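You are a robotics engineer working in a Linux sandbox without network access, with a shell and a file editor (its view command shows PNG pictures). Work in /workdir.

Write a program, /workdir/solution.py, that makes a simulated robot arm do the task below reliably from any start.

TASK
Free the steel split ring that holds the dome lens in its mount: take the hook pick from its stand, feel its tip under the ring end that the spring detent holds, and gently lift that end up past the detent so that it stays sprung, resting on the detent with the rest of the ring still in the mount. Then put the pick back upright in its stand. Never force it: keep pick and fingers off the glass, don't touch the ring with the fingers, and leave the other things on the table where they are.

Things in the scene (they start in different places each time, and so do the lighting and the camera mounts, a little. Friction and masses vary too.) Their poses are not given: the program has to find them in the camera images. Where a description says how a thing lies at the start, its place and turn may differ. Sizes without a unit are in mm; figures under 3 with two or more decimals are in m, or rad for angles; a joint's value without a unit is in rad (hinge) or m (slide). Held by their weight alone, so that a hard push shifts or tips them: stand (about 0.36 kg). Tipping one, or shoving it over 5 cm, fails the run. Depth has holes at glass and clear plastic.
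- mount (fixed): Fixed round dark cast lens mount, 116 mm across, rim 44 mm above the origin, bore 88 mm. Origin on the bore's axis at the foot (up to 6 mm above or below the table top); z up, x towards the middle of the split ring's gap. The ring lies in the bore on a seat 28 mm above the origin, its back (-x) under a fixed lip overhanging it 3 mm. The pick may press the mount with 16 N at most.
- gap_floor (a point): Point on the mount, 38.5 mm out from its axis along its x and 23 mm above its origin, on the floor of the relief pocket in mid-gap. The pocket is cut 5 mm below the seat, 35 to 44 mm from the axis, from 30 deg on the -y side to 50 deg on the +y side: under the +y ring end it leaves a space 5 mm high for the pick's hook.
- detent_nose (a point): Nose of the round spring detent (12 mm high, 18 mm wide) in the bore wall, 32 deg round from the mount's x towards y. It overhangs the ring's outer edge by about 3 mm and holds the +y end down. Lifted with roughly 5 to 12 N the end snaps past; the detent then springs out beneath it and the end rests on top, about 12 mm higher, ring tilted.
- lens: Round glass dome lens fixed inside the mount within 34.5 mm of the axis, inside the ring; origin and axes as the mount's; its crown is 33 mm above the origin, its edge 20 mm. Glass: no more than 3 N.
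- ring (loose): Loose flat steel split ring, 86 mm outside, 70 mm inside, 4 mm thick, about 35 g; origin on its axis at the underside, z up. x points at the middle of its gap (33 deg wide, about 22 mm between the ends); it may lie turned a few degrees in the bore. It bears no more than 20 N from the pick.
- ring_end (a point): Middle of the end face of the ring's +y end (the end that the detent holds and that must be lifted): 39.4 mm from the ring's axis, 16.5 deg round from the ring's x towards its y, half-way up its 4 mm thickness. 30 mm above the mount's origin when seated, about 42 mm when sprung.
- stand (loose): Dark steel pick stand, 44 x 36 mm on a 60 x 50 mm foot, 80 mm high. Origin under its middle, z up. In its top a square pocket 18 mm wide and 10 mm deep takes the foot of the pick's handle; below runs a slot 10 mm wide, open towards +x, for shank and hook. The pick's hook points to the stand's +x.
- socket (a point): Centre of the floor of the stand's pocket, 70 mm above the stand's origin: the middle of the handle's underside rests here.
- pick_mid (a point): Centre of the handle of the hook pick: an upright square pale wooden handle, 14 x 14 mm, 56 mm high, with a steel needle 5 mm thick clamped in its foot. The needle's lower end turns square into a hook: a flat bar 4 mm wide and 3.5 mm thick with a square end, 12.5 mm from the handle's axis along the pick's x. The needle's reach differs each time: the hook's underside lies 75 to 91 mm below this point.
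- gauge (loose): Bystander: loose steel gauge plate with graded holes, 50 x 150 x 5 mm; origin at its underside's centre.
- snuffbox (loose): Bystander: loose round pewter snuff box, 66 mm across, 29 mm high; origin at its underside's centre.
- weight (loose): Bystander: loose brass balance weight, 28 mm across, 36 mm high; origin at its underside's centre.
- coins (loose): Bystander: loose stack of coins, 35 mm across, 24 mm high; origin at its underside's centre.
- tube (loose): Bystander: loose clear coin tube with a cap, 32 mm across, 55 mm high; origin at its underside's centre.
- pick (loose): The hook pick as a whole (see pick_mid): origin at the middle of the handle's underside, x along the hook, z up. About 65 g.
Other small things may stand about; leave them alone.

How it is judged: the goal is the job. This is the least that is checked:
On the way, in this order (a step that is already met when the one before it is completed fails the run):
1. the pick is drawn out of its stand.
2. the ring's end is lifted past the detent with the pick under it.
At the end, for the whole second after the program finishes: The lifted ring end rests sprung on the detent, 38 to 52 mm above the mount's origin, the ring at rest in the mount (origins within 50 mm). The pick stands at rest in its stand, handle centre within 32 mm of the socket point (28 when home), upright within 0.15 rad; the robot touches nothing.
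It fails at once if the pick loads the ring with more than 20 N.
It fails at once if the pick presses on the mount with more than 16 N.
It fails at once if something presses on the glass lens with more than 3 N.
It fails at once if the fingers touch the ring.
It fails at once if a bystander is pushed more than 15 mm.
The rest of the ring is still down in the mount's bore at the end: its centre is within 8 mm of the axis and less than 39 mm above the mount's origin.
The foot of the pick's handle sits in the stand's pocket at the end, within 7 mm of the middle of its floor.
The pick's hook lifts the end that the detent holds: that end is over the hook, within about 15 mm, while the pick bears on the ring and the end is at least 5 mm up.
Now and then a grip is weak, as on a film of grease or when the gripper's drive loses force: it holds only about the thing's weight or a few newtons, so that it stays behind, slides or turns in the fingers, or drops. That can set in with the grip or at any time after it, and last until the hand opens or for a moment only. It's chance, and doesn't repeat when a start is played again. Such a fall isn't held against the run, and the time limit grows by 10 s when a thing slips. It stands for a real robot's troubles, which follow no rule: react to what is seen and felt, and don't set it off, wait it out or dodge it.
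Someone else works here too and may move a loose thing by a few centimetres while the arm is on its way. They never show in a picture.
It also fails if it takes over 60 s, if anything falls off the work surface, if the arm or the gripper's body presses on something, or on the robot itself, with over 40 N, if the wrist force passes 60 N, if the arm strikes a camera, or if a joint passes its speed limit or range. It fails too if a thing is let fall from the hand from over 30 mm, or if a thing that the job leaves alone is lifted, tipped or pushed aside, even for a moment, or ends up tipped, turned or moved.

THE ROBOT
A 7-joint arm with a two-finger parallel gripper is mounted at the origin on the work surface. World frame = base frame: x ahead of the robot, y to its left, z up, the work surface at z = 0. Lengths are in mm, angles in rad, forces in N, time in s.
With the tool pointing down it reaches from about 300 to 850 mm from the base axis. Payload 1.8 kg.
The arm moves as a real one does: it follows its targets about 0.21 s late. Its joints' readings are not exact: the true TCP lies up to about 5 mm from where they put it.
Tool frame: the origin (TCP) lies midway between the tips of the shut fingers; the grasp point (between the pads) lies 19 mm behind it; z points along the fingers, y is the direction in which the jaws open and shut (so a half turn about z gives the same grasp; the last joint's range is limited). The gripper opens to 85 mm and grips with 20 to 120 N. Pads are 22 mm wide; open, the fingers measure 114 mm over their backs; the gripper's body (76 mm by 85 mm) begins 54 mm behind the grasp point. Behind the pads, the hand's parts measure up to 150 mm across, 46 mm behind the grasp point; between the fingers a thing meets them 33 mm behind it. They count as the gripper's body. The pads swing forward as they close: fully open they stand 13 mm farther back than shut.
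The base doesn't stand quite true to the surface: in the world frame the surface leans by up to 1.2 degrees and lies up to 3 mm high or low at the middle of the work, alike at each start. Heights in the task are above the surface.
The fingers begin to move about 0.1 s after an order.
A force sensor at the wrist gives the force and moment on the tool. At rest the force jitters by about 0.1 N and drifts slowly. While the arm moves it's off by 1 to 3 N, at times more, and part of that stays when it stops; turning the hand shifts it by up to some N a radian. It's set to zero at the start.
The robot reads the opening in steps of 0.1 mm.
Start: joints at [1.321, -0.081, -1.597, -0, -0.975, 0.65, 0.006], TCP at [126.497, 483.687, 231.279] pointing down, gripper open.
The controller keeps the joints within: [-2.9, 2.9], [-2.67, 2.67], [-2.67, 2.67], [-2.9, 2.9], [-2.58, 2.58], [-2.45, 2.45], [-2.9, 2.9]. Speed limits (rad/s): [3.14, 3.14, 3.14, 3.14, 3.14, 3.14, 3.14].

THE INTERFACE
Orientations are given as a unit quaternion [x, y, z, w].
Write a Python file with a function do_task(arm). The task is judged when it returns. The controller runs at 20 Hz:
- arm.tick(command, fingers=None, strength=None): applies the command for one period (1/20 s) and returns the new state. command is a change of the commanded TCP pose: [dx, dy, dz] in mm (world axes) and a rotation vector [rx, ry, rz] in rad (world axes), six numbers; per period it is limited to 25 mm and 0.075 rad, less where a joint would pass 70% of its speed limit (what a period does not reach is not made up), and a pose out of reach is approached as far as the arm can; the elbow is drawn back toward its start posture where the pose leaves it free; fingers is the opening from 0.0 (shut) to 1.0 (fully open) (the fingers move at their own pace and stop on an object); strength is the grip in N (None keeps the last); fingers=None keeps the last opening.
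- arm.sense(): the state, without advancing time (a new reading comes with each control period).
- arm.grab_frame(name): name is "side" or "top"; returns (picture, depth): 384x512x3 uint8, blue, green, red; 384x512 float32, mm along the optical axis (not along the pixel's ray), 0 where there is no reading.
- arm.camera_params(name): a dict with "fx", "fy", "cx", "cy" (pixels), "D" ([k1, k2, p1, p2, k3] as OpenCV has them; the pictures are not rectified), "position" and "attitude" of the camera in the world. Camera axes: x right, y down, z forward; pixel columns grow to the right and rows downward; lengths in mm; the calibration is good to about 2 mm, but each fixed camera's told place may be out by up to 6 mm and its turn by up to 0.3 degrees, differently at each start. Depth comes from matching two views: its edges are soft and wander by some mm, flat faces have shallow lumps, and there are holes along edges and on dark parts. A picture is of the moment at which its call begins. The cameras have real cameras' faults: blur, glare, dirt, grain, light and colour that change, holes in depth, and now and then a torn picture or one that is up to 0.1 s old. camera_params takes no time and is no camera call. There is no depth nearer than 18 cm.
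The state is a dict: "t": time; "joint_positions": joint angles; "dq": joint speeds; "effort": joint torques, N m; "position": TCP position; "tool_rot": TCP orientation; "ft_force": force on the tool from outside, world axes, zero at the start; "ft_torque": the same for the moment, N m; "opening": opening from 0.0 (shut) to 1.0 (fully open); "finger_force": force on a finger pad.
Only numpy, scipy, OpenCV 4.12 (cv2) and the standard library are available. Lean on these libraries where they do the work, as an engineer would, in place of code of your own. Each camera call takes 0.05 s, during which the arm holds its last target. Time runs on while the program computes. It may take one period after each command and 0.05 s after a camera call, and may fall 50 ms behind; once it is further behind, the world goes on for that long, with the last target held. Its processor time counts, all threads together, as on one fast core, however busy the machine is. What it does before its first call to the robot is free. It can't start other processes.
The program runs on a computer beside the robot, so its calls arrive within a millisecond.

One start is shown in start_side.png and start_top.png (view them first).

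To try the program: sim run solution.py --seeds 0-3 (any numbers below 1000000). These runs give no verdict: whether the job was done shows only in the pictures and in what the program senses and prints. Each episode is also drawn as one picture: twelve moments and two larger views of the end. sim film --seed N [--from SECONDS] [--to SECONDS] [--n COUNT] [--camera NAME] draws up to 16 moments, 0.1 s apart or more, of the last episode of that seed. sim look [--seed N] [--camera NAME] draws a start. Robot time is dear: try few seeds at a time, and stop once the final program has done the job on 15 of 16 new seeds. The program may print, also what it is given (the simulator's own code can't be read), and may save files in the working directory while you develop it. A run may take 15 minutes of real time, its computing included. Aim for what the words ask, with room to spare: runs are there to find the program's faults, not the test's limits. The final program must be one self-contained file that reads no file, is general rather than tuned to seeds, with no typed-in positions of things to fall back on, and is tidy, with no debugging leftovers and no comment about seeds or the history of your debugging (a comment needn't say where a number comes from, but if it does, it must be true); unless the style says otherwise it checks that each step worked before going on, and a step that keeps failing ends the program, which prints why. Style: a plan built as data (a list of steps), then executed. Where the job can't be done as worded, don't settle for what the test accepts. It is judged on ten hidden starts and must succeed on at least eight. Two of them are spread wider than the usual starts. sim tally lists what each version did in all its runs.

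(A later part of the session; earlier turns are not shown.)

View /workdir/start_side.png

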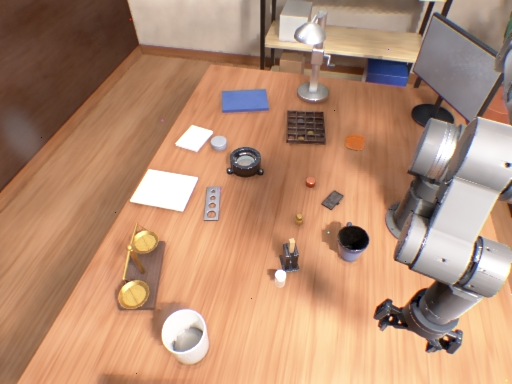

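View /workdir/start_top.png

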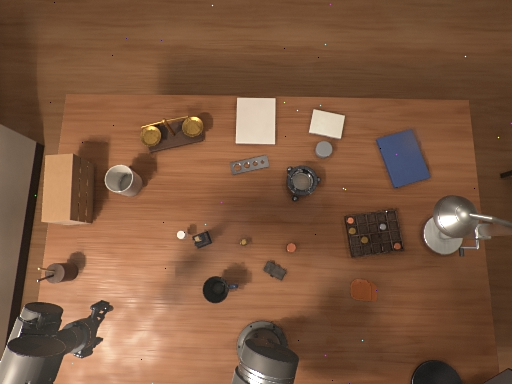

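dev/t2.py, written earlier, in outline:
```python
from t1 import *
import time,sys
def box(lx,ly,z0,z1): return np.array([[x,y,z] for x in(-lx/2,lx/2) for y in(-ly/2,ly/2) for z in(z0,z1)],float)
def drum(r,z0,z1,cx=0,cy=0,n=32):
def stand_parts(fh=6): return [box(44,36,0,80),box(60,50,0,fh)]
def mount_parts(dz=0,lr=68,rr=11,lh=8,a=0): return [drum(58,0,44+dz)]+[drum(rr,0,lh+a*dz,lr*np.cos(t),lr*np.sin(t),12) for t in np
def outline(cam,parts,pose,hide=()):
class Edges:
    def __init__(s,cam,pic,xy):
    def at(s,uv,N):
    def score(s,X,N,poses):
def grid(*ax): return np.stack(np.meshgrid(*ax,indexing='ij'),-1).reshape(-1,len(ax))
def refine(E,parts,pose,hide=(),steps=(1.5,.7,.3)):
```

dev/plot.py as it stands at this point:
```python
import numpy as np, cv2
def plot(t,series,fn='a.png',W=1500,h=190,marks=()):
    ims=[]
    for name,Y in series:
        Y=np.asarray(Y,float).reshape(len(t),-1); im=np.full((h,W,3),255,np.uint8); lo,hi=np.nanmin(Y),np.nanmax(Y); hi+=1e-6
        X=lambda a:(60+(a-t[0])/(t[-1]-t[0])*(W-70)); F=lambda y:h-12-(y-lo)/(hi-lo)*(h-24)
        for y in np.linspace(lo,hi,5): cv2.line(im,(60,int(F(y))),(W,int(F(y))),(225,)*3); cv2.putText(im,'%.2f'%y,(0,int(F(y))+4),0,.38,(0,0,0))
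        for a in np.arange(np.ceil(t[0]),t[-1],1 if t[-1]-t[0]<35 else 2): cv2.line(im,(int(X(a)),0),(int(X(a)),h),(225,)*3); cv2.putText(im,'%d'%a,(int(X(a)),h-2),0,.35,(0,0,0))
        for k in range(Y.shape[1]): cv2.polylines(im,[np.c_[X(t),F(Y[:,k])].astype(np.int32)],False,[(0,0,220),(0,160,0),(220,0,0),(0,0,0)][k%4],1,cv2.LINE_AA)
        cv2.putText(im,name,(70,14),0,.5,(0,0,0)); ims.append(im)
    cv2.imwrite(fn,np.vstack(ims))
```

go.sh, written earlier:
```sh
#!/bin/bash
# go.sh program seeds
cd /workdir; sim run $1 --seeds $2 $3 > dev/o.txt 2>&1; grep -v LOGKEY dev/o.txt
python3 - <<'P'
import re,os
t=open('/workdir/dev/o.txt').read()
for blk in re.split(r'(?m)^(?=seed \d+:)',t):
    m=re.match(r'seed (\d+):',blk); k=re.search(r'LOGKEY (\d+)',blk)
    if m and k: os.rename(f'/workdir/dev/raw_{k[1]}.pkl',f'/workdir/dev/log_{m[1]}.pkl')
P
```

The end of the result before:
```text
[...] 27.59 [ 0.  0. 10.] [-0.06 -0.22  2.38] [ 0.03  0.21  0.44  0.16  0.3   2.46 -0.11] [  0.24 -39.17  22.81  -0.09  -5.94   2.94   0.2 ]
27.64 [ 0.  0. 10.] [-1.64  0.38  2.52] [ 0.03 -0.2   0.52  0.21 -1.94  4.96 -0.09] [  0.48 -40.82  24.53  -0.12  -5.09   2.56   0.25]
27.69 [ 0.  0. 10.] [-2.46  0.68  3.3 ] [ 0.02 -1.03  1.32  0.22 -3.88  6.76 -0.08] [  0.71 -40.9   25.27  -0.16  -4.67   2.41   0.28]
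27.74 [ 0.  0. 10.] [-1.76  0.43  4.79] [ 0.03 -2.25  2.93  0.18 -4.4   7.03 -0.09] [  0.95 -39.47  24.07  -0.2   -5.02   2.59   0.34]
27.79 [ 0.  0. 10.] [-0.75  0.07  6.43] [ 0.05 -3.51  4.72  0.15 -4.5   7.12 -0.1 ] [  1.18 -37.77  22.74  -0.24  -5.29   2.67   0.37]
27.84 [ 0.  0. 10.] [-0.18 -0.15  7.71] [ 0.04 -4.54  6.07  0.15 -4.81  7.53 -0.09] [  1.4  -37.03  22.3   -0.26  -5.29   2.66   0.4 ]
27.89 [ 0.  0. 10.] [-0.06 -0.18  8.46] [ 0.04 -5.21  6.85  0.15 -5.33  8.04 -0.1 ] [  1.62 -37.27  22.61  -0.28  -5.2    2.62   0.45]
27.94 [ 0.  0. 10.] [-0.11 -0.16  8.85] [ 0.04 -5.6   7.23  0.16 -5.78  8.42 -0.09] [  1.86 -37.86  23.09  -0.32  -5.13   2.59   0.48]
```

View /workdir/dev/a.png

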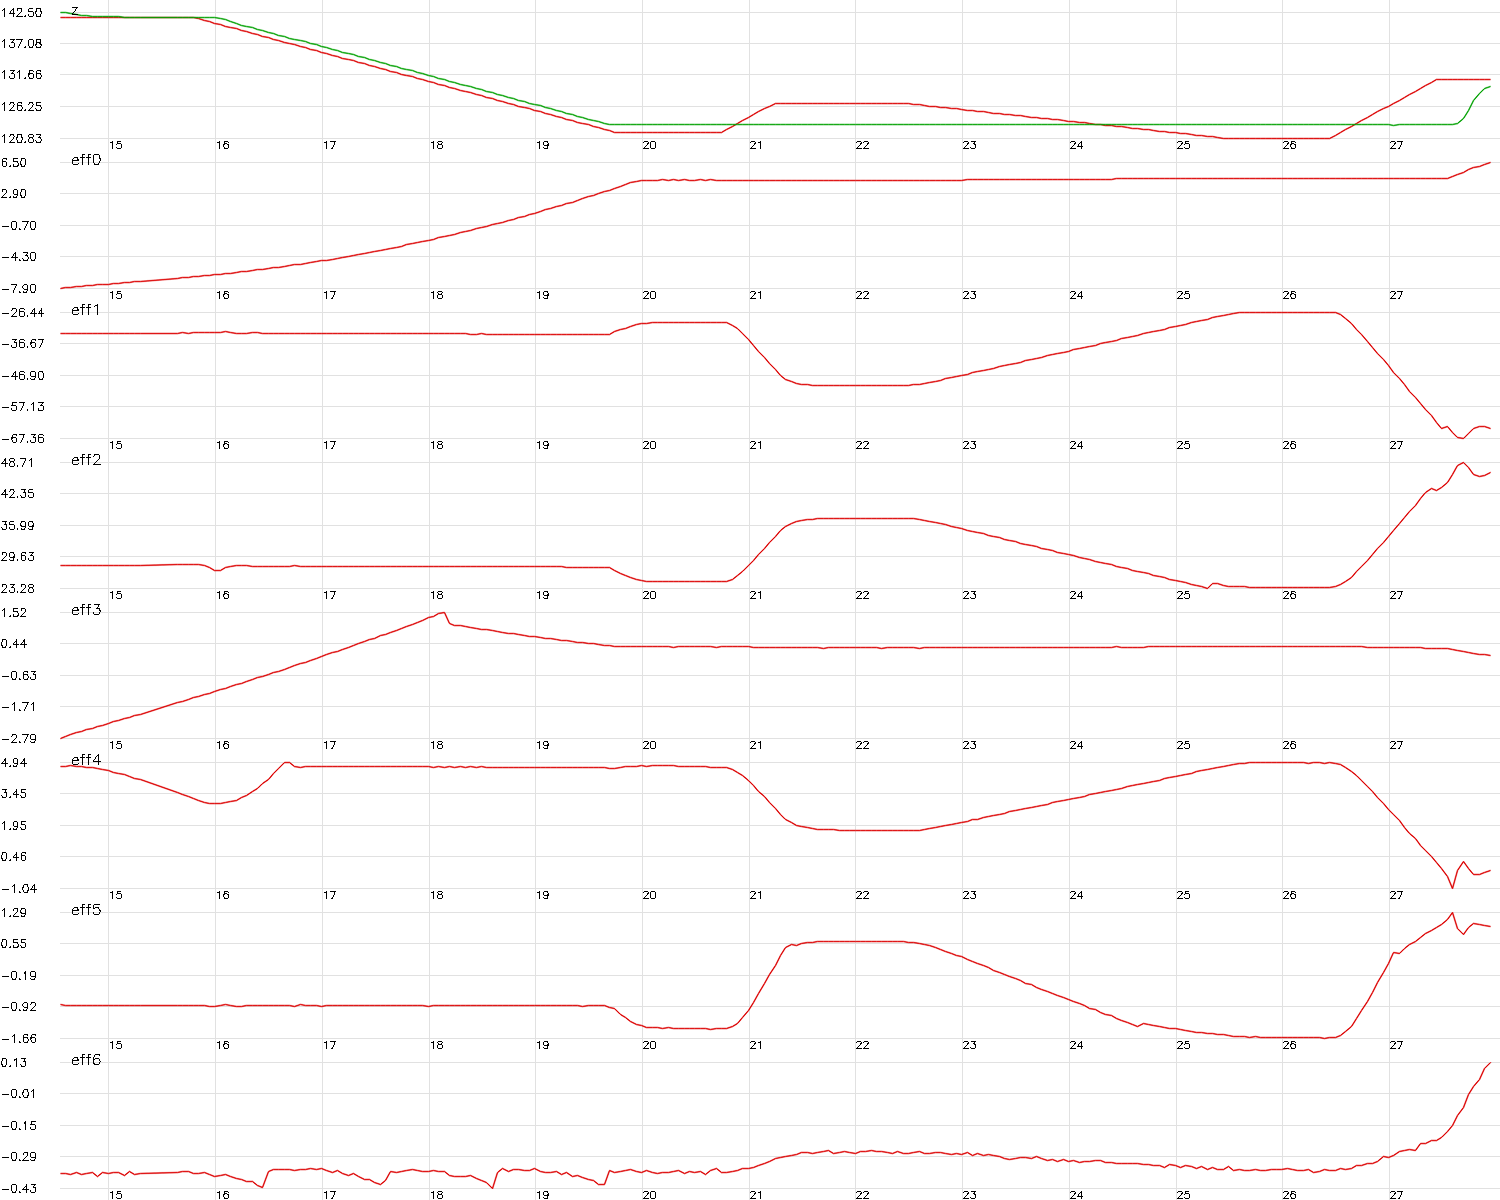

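```bash
cd /workdir/dev; cat > p3.py <<'E'
from t2 import *
d=pickle.load(open('log_0.pkl','rb')); c=Camera(d['cams']['side'])
fr=[f for f in d['frames'][10:] if f[0]=='side']; A=[];B=[]
for i in range(0,len(fr),3):
    st=fr[i][1]; pic,D=fuse([f[2] for f in fr[i:i+3]]); u,v=c.project(st['position']-[0,0,20]).round().astype(int)
    q=cv2.resize(pic[v-40:v+40,u-22:u+22].clip(0,255).astype(np.uint8),None,fx=7,fy=7,interpolation=cv2.INTER_CUBIC)
    a=(c.project(st['position'])-[u-22,v-40])*7+3; cv2.circle(q,tuple(a.astype(int).tolist()),2,(0,255,0),-1); A.append(q)
    z=((c.rays*D[...,None])@c.rot.T+c.pos)[v-40:v+40,u-22:u+22,2]; q=cv2.applyColorMap(np.clip(z+10,0,255).astype(np.uint8),cv2.COLORMAP_TURBO); q[z>700]=0
    B.append(cv2.resize(q,None,fx=7,fy=7,interpolation=0))
cv2.imwrite('a.png',np.vstack([np.hstack(A),np.hstack(B)]))
E
python3 p3.py
```

View /workdir/dev/a.png

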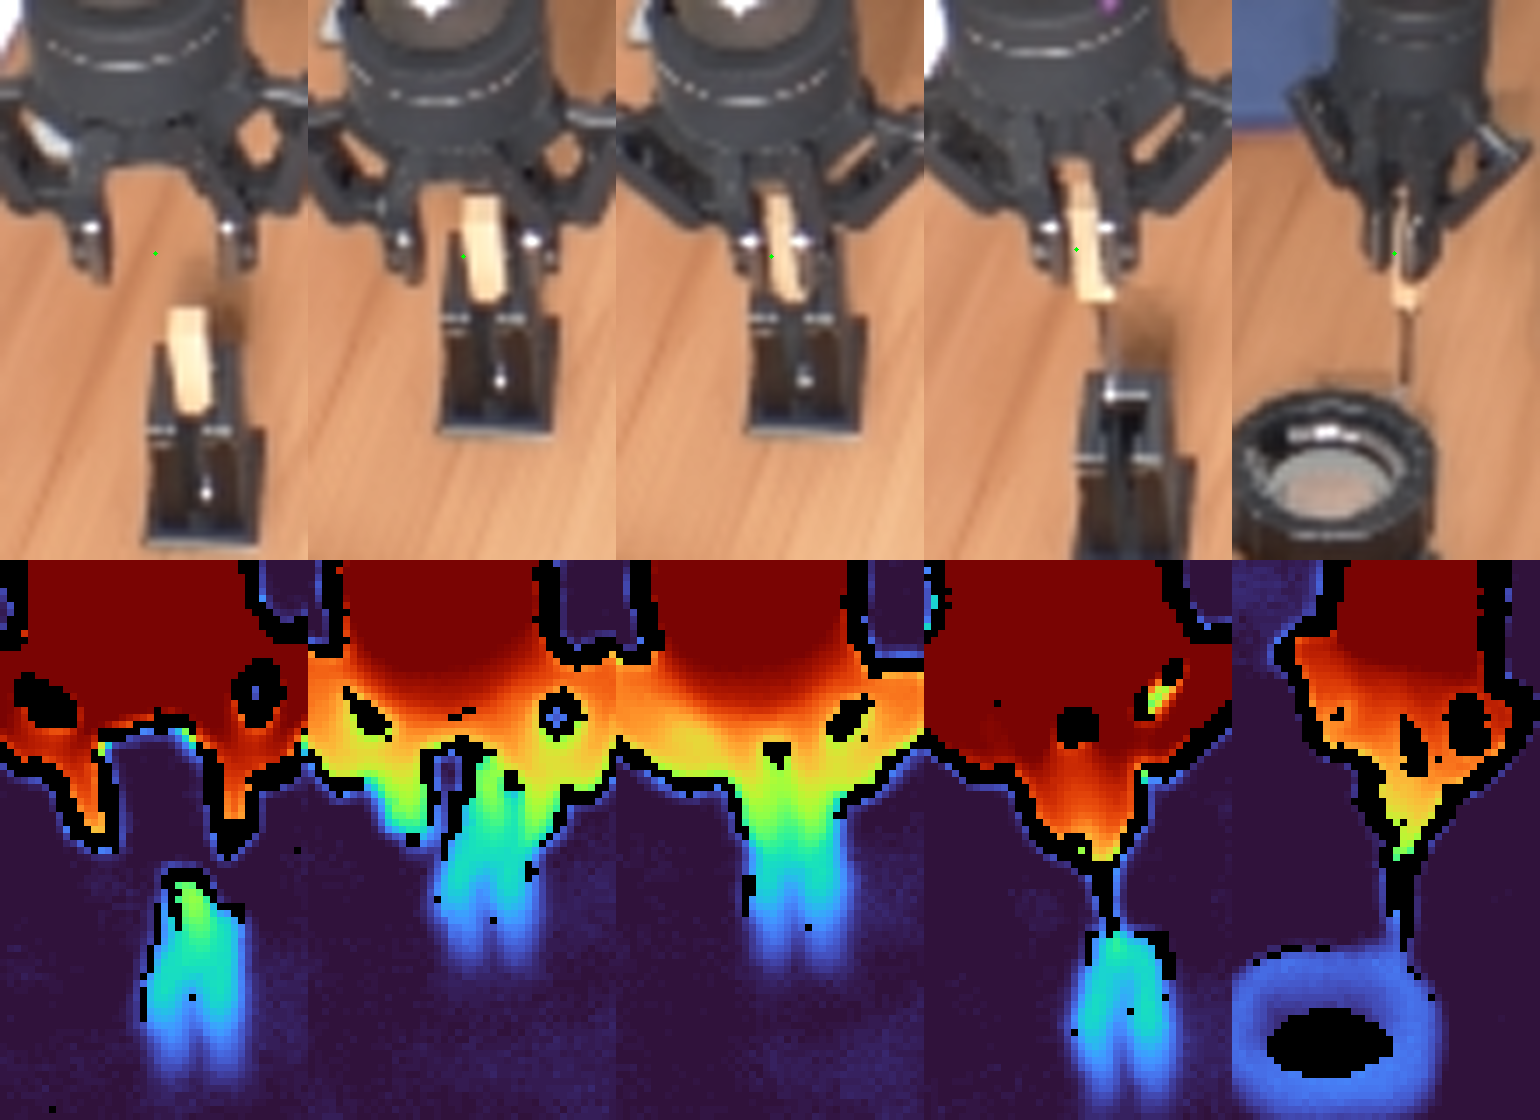

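```bash
cd /workdir; cat dev/vision_part.py > solution.py; cat >> solution.py <<'E'


# ---------------------------------------------------------------- seeing
class Camera:
    """One fixed camera; its pose is kept in the table's frame once that is known."""

    def __init__(self, arm, name):
        p = arm.camera_params(name)
        self.arm, self.name = arm, name
        self.matrix = np.array([[p["fx"], 0, p["cx"]], [0, p["fy"], p["cy"]], [0, 0, 1.0]])
        self.distortion = np.asarray(p["D"], float)
        self.pos = np.array(p["position"], float)
        self.rot = Rotation.from_quat(p["attitude"]).as_matrix()
        pixels = grid(np.arange(384.0), np.arange(512.0))[:, None, ::-1].copy()
        xy = cv2.undistortPoints(pixels, self.matrix, self.distortion).reshape(384, 512, 2)
        self.rays = np.dstack([xy, np.ones((384, 512))])
        self.picture = self.depth = None

    def shoot(self, count=3):
        """Fuse a few frames, which gets rid of grain and of the odd torn picture."""
        pictures, depths = zip(*(self.arm.grab_frame(self.name) for _ in range(count)))
        self.picture = np.sort(pictures, 0)[1:-1].mean(0, dtype=np.float32)
        seen = np.count_nonzero(depths, 0)
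        self.depth = np.where(2 * seen > count, np.sum(depths, 0) / np.maximum(seen, 1), 0.0)

    def project(self, points):
        c = (np.asarray(points, float) - self.pos) @ self.rot
        x, y = c[..., 0] / c[..., 2], c[..., 1] / c[..., 2]
        k1, k2, p1, p2, k3 = self.distortion
        r = x * x + y * y
        f = 1 + r * (k1 + r * (k2 + r * k3))
        xy = np.stack([x * f + 2 * p1 * x * y + p2 * (r + 2 * x * x),
                       y * f + p1 * (r + 2 * y * y) + 2 * p2 * x * y], -1)
        return xy * self.matrix.diagonal()[:2] + self.matrix[:2, 2]

    def cloud(self):
        seen = self.depth > 0
        return (self.rays[seen] * self.depth[seen, None]) @ self.rot.T + self.pos

    def table_plane(self):
        """(a, b, c) of the table top z = a x + b y + c."""
        p = self.cloud()[::5]
        p = p[np.all((p[:, :2] > AREA[0]) & (p[:, :2] < AREA[1] - 80), 1) & (abs(p[:, 2]) < 35)]
        a, keep = np.c_[p[:, :2], np.ones(len(p))], slice(None)
        for band in (12, 8, 5, 5):
            plane = np.linalg.lstsq(a[keep], p[keep, 2], rcond=None)[0]
            keep = abs(a @ plane - p[:, 2]) < band
        return plane

    def height_map(self):
        """Highest point in each cell of AREA; -inf where there is no reading."""
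        p = self.cloud()
        p[:, 2] -= np.median(p[abs(p[:, 2]) < 15, 2])
        shape = ((AREA[1] - AREA[0]) / CELL).astype(int)
        cell = np.round((p[:, :2] - AREA[0]) / CELL).astype(int)
        inside = np.all((cell >= 0) & (cell < shape), 1)
        heights = np.full(shape, -np.inf)
        np.maximum.at(heights, tuple(cell[inside].T), p[inside, 2])
        return np.where(np.isinf(heights), ndimage.maximum_filter(heights, 3), heights)


def plane_tilt(plane):
    return Rotation.align_vectors([[-plane[0], -plane[1], 1.0]], [[0.0, 0.0, 1.0]])[0].as_matrix()


# What a thing looks like in a height map: rings of (radius from, to, height from, to).
MOUNT_PROFILE = [(40, 56, 26, 60), (66, 78, -np.inf, 20), (0, 26, -np.inf, 40)]
STAND_PROFILE = [(0, 7, 92, 135), (11, 19, 52, 100), (38, 50, -np.inf, 20)]


def spot(heights, profile, what):
    """Rough place of the thing that matches a height profile best."""
    radius = np.hypot(*grid(*[np.arange(-20, 21) * CELL] * 2).T).reshape(41, 41)
    match = 0.0
    for r0, r1, z0, z1 in profile:
        ring = ((radius >= r0) & (radius < r1)).astype(np.float32)
        fits = ((heights >= z0) & (heights < z1)).astype(np.float32)
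        match = match + cv2.filter2D(fits, -1, ring / ring.sum(), borderType=cv2.BORDER_CONSTANT)
    match = cv2.GaussianBlur(match / len(profile), (0, 0), 0.7)
    if match.max() < 0.7:
        raise Failure(f"the {what} is not in sight")
    return AREA[0] + CELL * np.array(np.unravel_index(match.argmax(), match.shape))


class Outline:
    """Fits the silhouette of a dark thing, given as convex parts, to a camera's last picture."""

    def __init__(self, camera, near, half=55):
        self.camera = camera
        self.corner = np.maximum(camera.project(near).round().astype(int) - half, 0)
        u, v = self.corner
        patch = camera.picture[v:v + 2 * half, u:u + 2 * half]
        wood = patch[..., 2] - 0.5 * patch[..., 0]       # high on the table, low on grey metal
        wood = wood / (np.percentile(wood, 60) - np.percentile(wood, 1))
        wood = cv2.resize(cv2.GaussianBlur(wood, (0, 0), 0.5), None, fx=4, fy=4,
                          interpolation=cv2.INTER_CUBIC)
        self.slope_v, self.slope_u = np.gradient(4 * wood)

    def silhouette(self, parts, pose, cover=()):
        """Points of the outline, in the thing's frame, and their outward normals in the picture."""
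        hulls = []
        for part in [*parts, *cover]:
            uv = self.camera.project(place(part, pose))
            order = cv2.convexHull(uv.astype(np.float32), returnPoints=False)[:, 0]
            side = np.roll(uv[order], -1, 0) - uv[order]
            length = np.hypot(*side.T) + 1e-9
            hulls.append((part[order], uv[order], side[:, ::-1] * [1, -1] / length[:, None], length))
        points, normals = [], []
        for k, (corners, _, normal, length) in enumerate(hulls[:len(parts)]):
            ends = np.r_[0, np.cumsum(length)]
            along = np.arange(0.3, ends[-1], 0.7)
            p = np.stack([np.interp(along, ends, np.r_[c, c[0]]) for c in corners.T], 1)
            uv, free = self.camera.project(place(p, pose)), np.ones(len(p), bool)
            for m, (_, other_uv, other_normal, _) in enumerate(hulls):
                if m != k:
                    outside = (uv @ other_normal.T - (other_uv * other_normal).sum(1)).max(1)
                    free &= outside > (0.3 if m < len(parts) else 1.2)
            points.append(p[free])
            normals.append(normal[np.searchsorted(ends, along) - 1][free])
        return np.vstack(points), np.vstack(normals)

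    def contrast(self, uv, normals):
        """Mean dark-to-wood contrast (0 to 1) along each of several outlines."""
        at = np.moveaxis((uv - self.corner)[..., ::-1] * 4 + 1.5, -1, 0)
        slope = (ndimage.map_coordinates(self.slope_u, at, order=1) * normals[:, 0]
                 + ndimage.map_coordinates(self.slope_v, at, order=1) * normals[:, 1])
        return np.tanh(3 * slope).mean(-1)

    def best(self, parts, pose, offsets, cover=(), stride=1):
        """(contrast, pose) of the best among pose + offsets."""
        p, normals = (a[::stride] for a in self.silhouette(parts, pose, cover))
        poses = pose + offsets
        c, s = np.cos(poses[:, 2:]), np.sin(poses[:, 2:])
        world = np.stack([p[:, 0] * c - p[:, 1] * s + poses[:, :1],
                          p[:, 0] * s + p[:, 1] * c + poses[:, 1:2], p[:, 2] + 0 * c], -1)
        scores = self.contrast(self.camera.project(world), normals)
        return scores.max(), poses[scores.argmax()]

    def refine(self, parts, pose, cover=(), steps=(1.5, 0.7, 0.3)):
        for step in steps:
            a = np.arange(-2, 3) * step
            score, pose = self.best(parts, pose, grid(a, a, a / 35), cover)
        return score, pose

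    def search(self, parts, xy, yaws, reach=16, cover=()):
        a = np.arange(-reach, reach + 1, 2.5)
        rough = [self.best(parts, np.r_[xy, yaw], grid(a, a, [0.0]), cover, 2) for yaw in yaws]
        return self.refine(parts, max(rough, key=lambda fit: fit[0])[1], cover)


def gap_darkness(camera, pose, lift):
    """How much darker the ring's track is at the pose's x than the rest of the way round."""
    a, r = grid(np.radians(np.arange(-180, 180, 3)), [37.5, 39.0, 40.5]).T
    uv = camera.project(place(np.c_[r * np.cos(a), r * np.sin(a), 0 * a + RING_TOP_Z + lift], pose))
    grey = ndimage.map_coordinates(camera.picture.mean(2), uv.T[::-1], order=1)
    return (np.median(grey) - np.median(grey[abs(a) < np.radians(11)])) / grey.std()


def slot_depth(camera, pose):
    """How far the depth picture lies behind the middle of the stand's +x face, against its sides."""
    face = place(grid([22.0], [-13.0, 0.0, 13.0], np.arange(25.0, 70.0, 5.0)), pose)
    u, v = camera.project(face).round().astype(int).T
    behind = np.where(camera.depth[v, u] > 0, camera.depth[v, u] - (face - camera.pos) @ camera.rot[:, 2], 0)
    left, middle, right = np.median(behind.reshape(3, -1), 1)
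    return middle - (left + right) / 2


# ---------------------------------------------------------------- moving and feeling
DT = 0.05
LAG = 0.21
START_TCP = np.array([126.497, 483.687, 231.279])
DOWN = np.diag([1.0, -1.0, -1.0])
UP = np.array([0.0, 0.0, 1.0])


class Hand:
    """Moves the tool, pointing down, in the table's frame, and keeps track of what it feels."""

    def __init__(self, arm):
        self.arm = arm
        self.state = arm.sense()
        self.tilt, self.origin = np.eye(3), np.zeros(3)
        x = Rotation.from_quat(self.state["tool_rot"]).apply([1.0, 0.0, 0.0])
        self.target, self.yaw = START_TCP.copy(), np.arctan2(x[1], x[0])
        self.sent = (START_TCP.copy(), rot_z(self.yaw) @ DOWN)
        self.forces = [np.array(self.state["ft_force"])]
        self.zero = np.zeros(3)
        self.reach = 0.0                      # how far below the TCP the point of interest hangs

    def set_table(self, tilt, origin):
        self.tilt, self.origin = tilt, origin
        self.target = (self.sent[0] - origin) @ tilt

    def tick(self, **grip):
        pos, rot = self.tilt @ self.target + self.origin, self.tilt @ rot_z(self.yaw) @ DOWN
        turn = Rotation.from_matrix(rot @ self.sent[1].T).as_rotvec()
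        self.state = self.arm.tick(np.r_[pos - self.sent[0], turn], **grip)
        self.sent = (pos, rot)
        self.forces.append(self.state["ft_force"] @ self.tilt)

    def wait(self, seconds, **grip):
        for _ in range(round(seconds / DT)):
            self.tick(**grip)

    @property
    def time(self):
        return self.arm.sense()["t"]

    @property
    def pos(self):
        """Measured TCP position, plus the sway that a tilt of the hand gives the pick's tip."""
        axis = Rotation.from_quat(self.state["tool_rot"]).apply(UP) @ self.tilt
        return (self.state["position"] - self.origin) @ self.tilt + self.reach * (axis + UP)

    @property
    def force(self):
        return self.forces[-1] - self.zero

    @property
    def opening(self):
        return 85.0 * self.state["opening"]

    def tare(self):
        self.zero = np.mean(self.forces[-4:], 0)

    def travel(self, goal, yaw=None, speed=400.0, accel=900.0, **grip):
        """A smooth move through free space."""
        start, start_yaw = self.target, self.yaw
        turn = 0.0 if yaw is None else wrap(yaw - start_yaw)
        length = np.linalg.norm(goal - start)
        duration = max(1.5 * length / speed, np.sqrt(6 * length / accel), 1.5 * abs(turn), 2 * DT)
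        for u in np.linspace(0, 1, int(np.ceil(duration / DT)) + 1)[1:]:
            u = u * u * (3 - 2 * u)
            self.target, self.yaw = start + u * (goal - start), start_yaw + u * turn
            self.tick(**grip)

    def settle(self, within=0.6, timeout=1.5):
        for _ in range(round(timeout / DT)):
            if np.linalg.norm(self.pos - self.target) < within:
                return
            self.tick()

    def feel(self, goal, speed, limit=1.2, within=0.5):
        """Creep to the goal. On a contact, stop pushing and return where it was; else None."""
        way = goal - self.target
        way = way / max(np.linalg.norm(way), 1e-9)
        pace, patience = 0.0, round(1.2 / DT)
        while patience:
            left = (goal - self.target) @ way
            pace = min(speed, pace + 10.0, max(6.0, np.sqrt(200.0 * max(left, 0.0))))
            self.target = self.target + way * min(pace * DT, left)
            self.tick()
            if -self.force @ way > limit or np.linalg.norm(self.force) > limit + 3.0:
                contact = self.pos
                self.target = self.target + way * ((contact - self.target) @ way - 1.0)
                return contact
            if left < 1e-6:
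                patience -= 1
                if (goal - self.pos) @ way < within:
                    break
        return None


# ---------------------------------------------------------------- the job
GRASP_Z = 90.0            # TCP height at the grasp: the pads hold the top of the handle
HOVER_Z = 165.0
CARRY_Z = 195.0
HANG = (67.0, 83.0)       # least and most that the hook's underside lies below the TCP
GRIP = 110.0
HOOK_TURN = np.radians(102.0)     # the hook's direction in the mount's frame
DROP_IN = np.array([39.5, -5.0])  # the needle's place in the mount's frame, hook in mid-gap ...
UNDER = np.array([37.8, 6.0])     # ... and hook under the ring's end


def heading(angle):
    return np.array([np.cos(angle), np.sin(angle), 0.0])


class Job:
    def __init__(self, arm):
        self.hand = Hand(arm)
        self.side, self.top = Camera(arm, "side"), Camera(arm, "top")

    def survey(self):
        cameras = (self.side, self.top)
        for camera in cameras:
            camera.shoot(5)
        planes = [camera.table_plane() for camera in cameras]
        table = np.mean(planes, 0)
        tilt, origin = plane_tilt(table), table[2] * UP
        self.hand.set_table(tilt, origin)
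        for camera, plane in zip(cameras, planes):
            camera.pos, camera.rot = (camera.pos - origin) @ tilt, plane_tilt(plane).T @ camera.rot
        heights = self.top.height_map()
        xy = spot(heights, MOUNT_PROFILE, "mount")
        side, top = (Outline(camera, [*xy, 30.0]) for camera in cameras)
        _, from_top = top.search(mount_shape(), xy, np.radians(np.arange(-60, 60, 6)))
        _, from_side = side.search(mount_shape(), xy, [from_top[2]])
        _, from_side, self.lift = max(((*side.refine(mount_shape(z), from_side, steps=(1.2, 0.4)), z)
                                       for z in np.arange(-6, 6.1, 1.5)), key=lambda fit: fit[0])
        _, from_top = top.refine(mount_shape(self.lift), from_top, steps=(0.7, 0.3))
        dark = [sum(gap_darkness(c, p + [0, 0, k * 2 * np.pi / 3], self.lift) for c, p in zip(cameras, (from_side, from_top))) for k in (-1, 0, 1)]
        self.mount = (from_side + from_top) / 2
        xy = spot(heights, STAND_PROFILE, "stand")
        _, s_top = Outline(self.top, [*xy, 40.0]).search(STAND_SHAPE, xy, np.radians(np.arange(0, 180, 10)), cover=[HANDLE_SHAPE])
        _, s_side = Outline(self.side, [*xy, 40.0]).search(STAND_SHAPE, xy, [s_top[2]], cover=[HANDLE_SHAPE])
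        self.stand = (s_side + s_top) / 2
        self.side_bias = self.stand - s_side
        print("dark", np.round(dark, 2), "slot", slot_depth(self.side, s_side), "mount", self.mount, self.lift, "stand", self.stand, self.side_bias)

    def look_at_stand(self, cover):
        self.side.shoot()
        last = self.stand - self.side_bias
        outline = Outline(self.side, [*last[:2], 40.0])
        score, pose = outline.refine(STAND_SHAPE, last, cover)
        print("  stand", round(score, 2), pose - last)
        self.stand = pose + self.side_bias

    def take_pick(self):
        hand = self.hand
        hand.travel(np.r_[self.stand[:2], HOVER_Z + 10], self.stand[2], fingers=0.55)
        hand.settle(1.0)
        self.look_at_stand([HANDLE_SHAPE])
        hand.travel(np.r_[self.stand[:2], GRASP_Z], self.stand[2], speed=130, accel=400)
        hand.settle()
        self.look_at_stand([HANDLE_SHAPE])
        hand.wait(0.6, fingers=0.0, strength=GRIP)
        self.side.shoot()
        self.home = (hand.pos, hand.yaw, self.stand)
        print("  grip", hand.opening, hand.state["finger_force"])
        hand.reach = 75.0

    def draw_pick(self):
        hand = self.hand
        hand.feel(hand.target + 8 * UP, 15.0, 6.0, 4.0)
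        hand.travel(np.r_[hand.target[:2], CARRY_Z], speed=150, accel=400)
        hand.settle(1.5)
        self.look_at_stand([HANDLE_SHAPE + (CARRY_Z - GRASP_Z) * UP])

    def in_mount(self, xy, z):
        """TCP target that puts the needle at xy and the hook's underside at z of the mount's frame."""
        return self.centre + rot_z(self.mount[2]) @ np.r_[xy, z]

    def show(self, name):
        print("  ", name, round(self.hand.time, 2), ((self.hand.pos - self.centre) @ rot_z(self.mount[2])).round(2), (self.hand.force @ rot_z(self.mount[2])).round(1))

    def feel_rim(self):
        hand = self.hand
        self.centre = np.r_[self.mount[:2], self.lift + np.mean(HANG)]
        back = -heading(HOOK_TURN)[:2]
        over = self.in_mount(56.0 * back, RIM_Z + 15.0)
        hand.travel(np.r_[over[:2], CARRY_Z], self.mount[2] + HOOK_TURN)
        hand.travel(over, speed=100, accel=400)
        hand.settle(1.0)
        self.side.shoot()
        hand.wait(0.1)
        hand.tare()
        contact = hand.feel(over - 32 * UP, 6.5)
        if contact is None:
            raise Failure("the hook did not meet the rim")
        self.show("rim")
        self.centre[2] = contact[2] - RIM_Z

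    def feel_bore(self):
        hand = self.hand
        contacts = []
        back = -heading(HOOK_TURN)[:2]
        hand.travel(self.in_mount(56.0 * back, RIM_Z + 6.0))
        hand.travel(self.in_mount(31.0 * back, RIM_Z + 6.0))
        hand.travel(self.in_mount(31.0 * back, RIM_Z - 4.5))
        for way in (back, heading(np.radians(-8))[:2]):
            hand.travel(self.in_mount(32.0 * way, RIM_Z - 4.5), speed=100, accel=400)
            hand.settle(1.5)
            hand.wait(0.1)
            hand.tare()
            contact = hand.feel(self.in_mount(54.0 * way, RIM_Z - 4.5), 8.0, 1.0)
            self.show("wall")
            if contact is None:
                raise Failure("the needle did not meet the bore's wall")
            contacts.append(contact[:2])
        a, b = contacts
        half = np.linalg.norm(b - a) / 2
        inward = np.array([a[1] - b[1], b[0] - a[0]]) / (2 * half)
        centre = (a + b) / 2 + inward * np.sqrt((BORE_R - NEEDLE_R) ** 2 - half ** 2)
        print("  centre shift", centre - self.centre[:2])
        self.centre[:2] = centre

    def enter_gap(self):
        hand = self.hand
        hand.travel(self.in_mount(DROP_IN, RIM_Z - 6.0))
        hand.settle(0.6)
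        self.show("above")
        hand.tare()
        hand.feel(self.in_mount(DROP_IN, FLOOR_Z + 0.6), 6.5, within=0.2)
        self.show("in gap")

    def slide_under(self):
        hand = self.hand
        hand.feel(self.in_mount(UNDER, FLOOR_Z + 0.6), 7.0, 2.0)
        self.show("under")

    def lift_end(self):
        hand = self.hand
        goal = self.in_mount(UNDER, FLOOR_Z + 16.0)
        hand.feel(goal, 5.0, 14.0)
        self.show("lifted")
        self.side.shoot()

    def withdraw(self):
        hand = self.hand
        hand.feel(self.in_mount(DROP_IN - [1.5, 1], FLOOR_Z + 16.0), 10.0, 5.0)
        self.show("out")
        hand.feel(self.in_mount(DROP_IN - [1.5, 1], RIM_Z + 10.0), 15.0, 3.0)
        self.show("up")
        hand.travel(np.r_[hand.target[:2], CARRY_Z], speed=150, accel=500)

    def put_back(self):
        hand = self.hand
        pos, yaw, stand = self.home
        hand.travel(np.r_[pos[:2], CARRY_Z], yaw)
        hand.settle(1.0)
        self.look_at_stand([HANDLE_SHAPE + (CARRY_Z - GRASP_Z) * UP])
        self.top.shoot()
        hand.wait(0.1)
        hand.tare()
        c = hand.feel(pos + 18 * UP, 40.0, 2.5)
        c = hand.feel(pos - 2 * UP, 10.0, 2.0)
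        print("  seat", None if c is None else c - pos)
        hand.wait(0.5, fingers=0.55)
        hand.travel(np.r_[pos[:2], CARRY_Z], speed=150, accel=400)
        hand.settle(2)
        self.look_at_stand([HANDLE_SHAPE])


PLAN = [Job.survey, Job.take_pick, Job.draw_pick, Job.feel_rim, Job.feel_bore, Job.enter_gap, Job.slide_under,
        Job.lift_end, Job.withdraw, Job.put_back]


def do_task(arm):
    job = Job(arm)
    for step in PLAN:
        print(f"{job.hand.time:5.1f} s  {step.__name__}")
        step(job)
E
cat > dev/run.py <<'E'
import sys; sys.path[:0]=['/workdir/dev','/workdir']
import numpy as np, logarm, solution as S
np.set_printoptions(precision=2,suppress=True,linewidth=170)
J=[]
_i=S.Job.__init__
def init(s,a): _i(s,a); J.append(s)
S.Job.__init__=init
def do_task(arm0):
    arm=logarm.Log(arm0)
    try: S.do_task(arm)
    finally:
        j=J[0]; arm.save(job={k:v for k,v in vars(j).items() if isinstance(v,(np.ndarray,float,tuple))},tilt=j.hand.tilt,origin=j.hand.origin,cam={c.name:(c.pos,c.rot) for c in (j.side,j.top)})
E
cat > dev/pl2.py <<'E'
import pickle,sys,numpy as np; from plot import *
from scipy.spatial.transform import Rotation as R
d=pickle.load(open('/workdir/dev/log_%s.pkl'%sys.argv[1],'rb')); r=d['rows']; a,b=float(sys.argv[2]),float(sys.argv[3])
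g=lambda k:np.array([x[2][k] for x in r]); t=g('t'); C=np.cumsum([x[0][:3] for x in r],0)+[126.497,483.687,231.279]
T=d['tilt']; j=d['job']
if len(sys.argv)>4: y=j['stand'][2]; cen=np.r_[j['stand'][:2],90]
else: y=j['mount'][2]; cen=j['centre']
Z=R.from_euler('z',y).as_matrix()
P=((g('position')-d['origin'])@T+75*(R.from_quat(g('tool_rot')).apply([0,0,1])@T+[0,0,1])-cen)@Z; C=((C-d['origin'])@T-cen)@Z
F=g('ft_force')@T@Z; M=g('ft_torque')@T@Z; m=(t>a)&(t<b)
plot(t[m],[(n,np.c_[C[m,k],P[m,k]]) for k,n in enumerate('xyz')]+[('F',F[m]),('T',M[m]),('open',g('opening')[m]*85),('ff',g('finger_force')[m])],fn='/workdir/dev/a.png',h=180)
E
dev/go.sh dev/run.py 0; cd dev; python3 pl2.py 0 12 38
```

View /workdir/dev/a.png

```text
seed 0: ran (43.73 s, 0.33 s of it while the program computed)
  peaks (forces smoothed over 0.04 s; joint_speed as a share of its limit): {'wrist_N': 4.51, 'joint_speed': 0.34}
  printed:
      0.0 s  survey
    dark [-1.39  3.18  0.69] slot 20.317958652425716 mount [ 576.9  -145.15   -0.48] -4.5 stand [595.2  267.5    1.81] [ 2.7  -0.2  -0.02]
      0.8 s  take_pick
      stand 0.71 [0. 0. 0.]
      stand 0.67 [0. 0. 0.]
      grip 12.487236533957846 107.08969831466675
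      6.1 s  draw_pick
      stand 0.66 [-3.7  -0.8  -0.02]
      8.5 s  feel_rim
       rim 13.51 [ 12.04 -55.    50.52] [-0.6 -0.4  2.5]
     13.5 s  feel_bore
       wall 16.61 [  8.32 -41.93  38.87] [-0.2  1.7  0.1]
       wall 19.96 [45.52 -6.76 39.14] [-1.4  0.3  0.8]
      centre shift [ 3.68 -2.62]
     20.0 s  enter_gap
       above 21.61 [40.25 -4.81 38.11] [ 0.2  0.2 -0. ]
       in gap 24.06 [39.37 -4.85 23.75] [ 0.2 -0.2 -0.1]
     24.1 s  slide_under
       under 25.71 [37.56  4.74 23.17] [ 0.1 -1.3  5.1]
     25.7 s  lift_end
       lifted 29.01 [37.48  5.85 38.65] [-0.1 -0.5 -0. ]
     29.2 s  withdraw
       out 30.66 [38.04 -5.55 39.07] [ 0.6 -0.1  0.4]
       up 31.91 [38.11 -5.97 53.56] [ 0.5 -0.2  0.1]
     32.8 s  put_back
      stand 0.67 [ 0.  -0.3  0. ]
      seat [0.12 0.1  0.05]
      stand 0.69 [ 1.8  -3.3   0.01]
seed 0 drawn, picture: /workdir/pics/film_26_0.png
1 run
```

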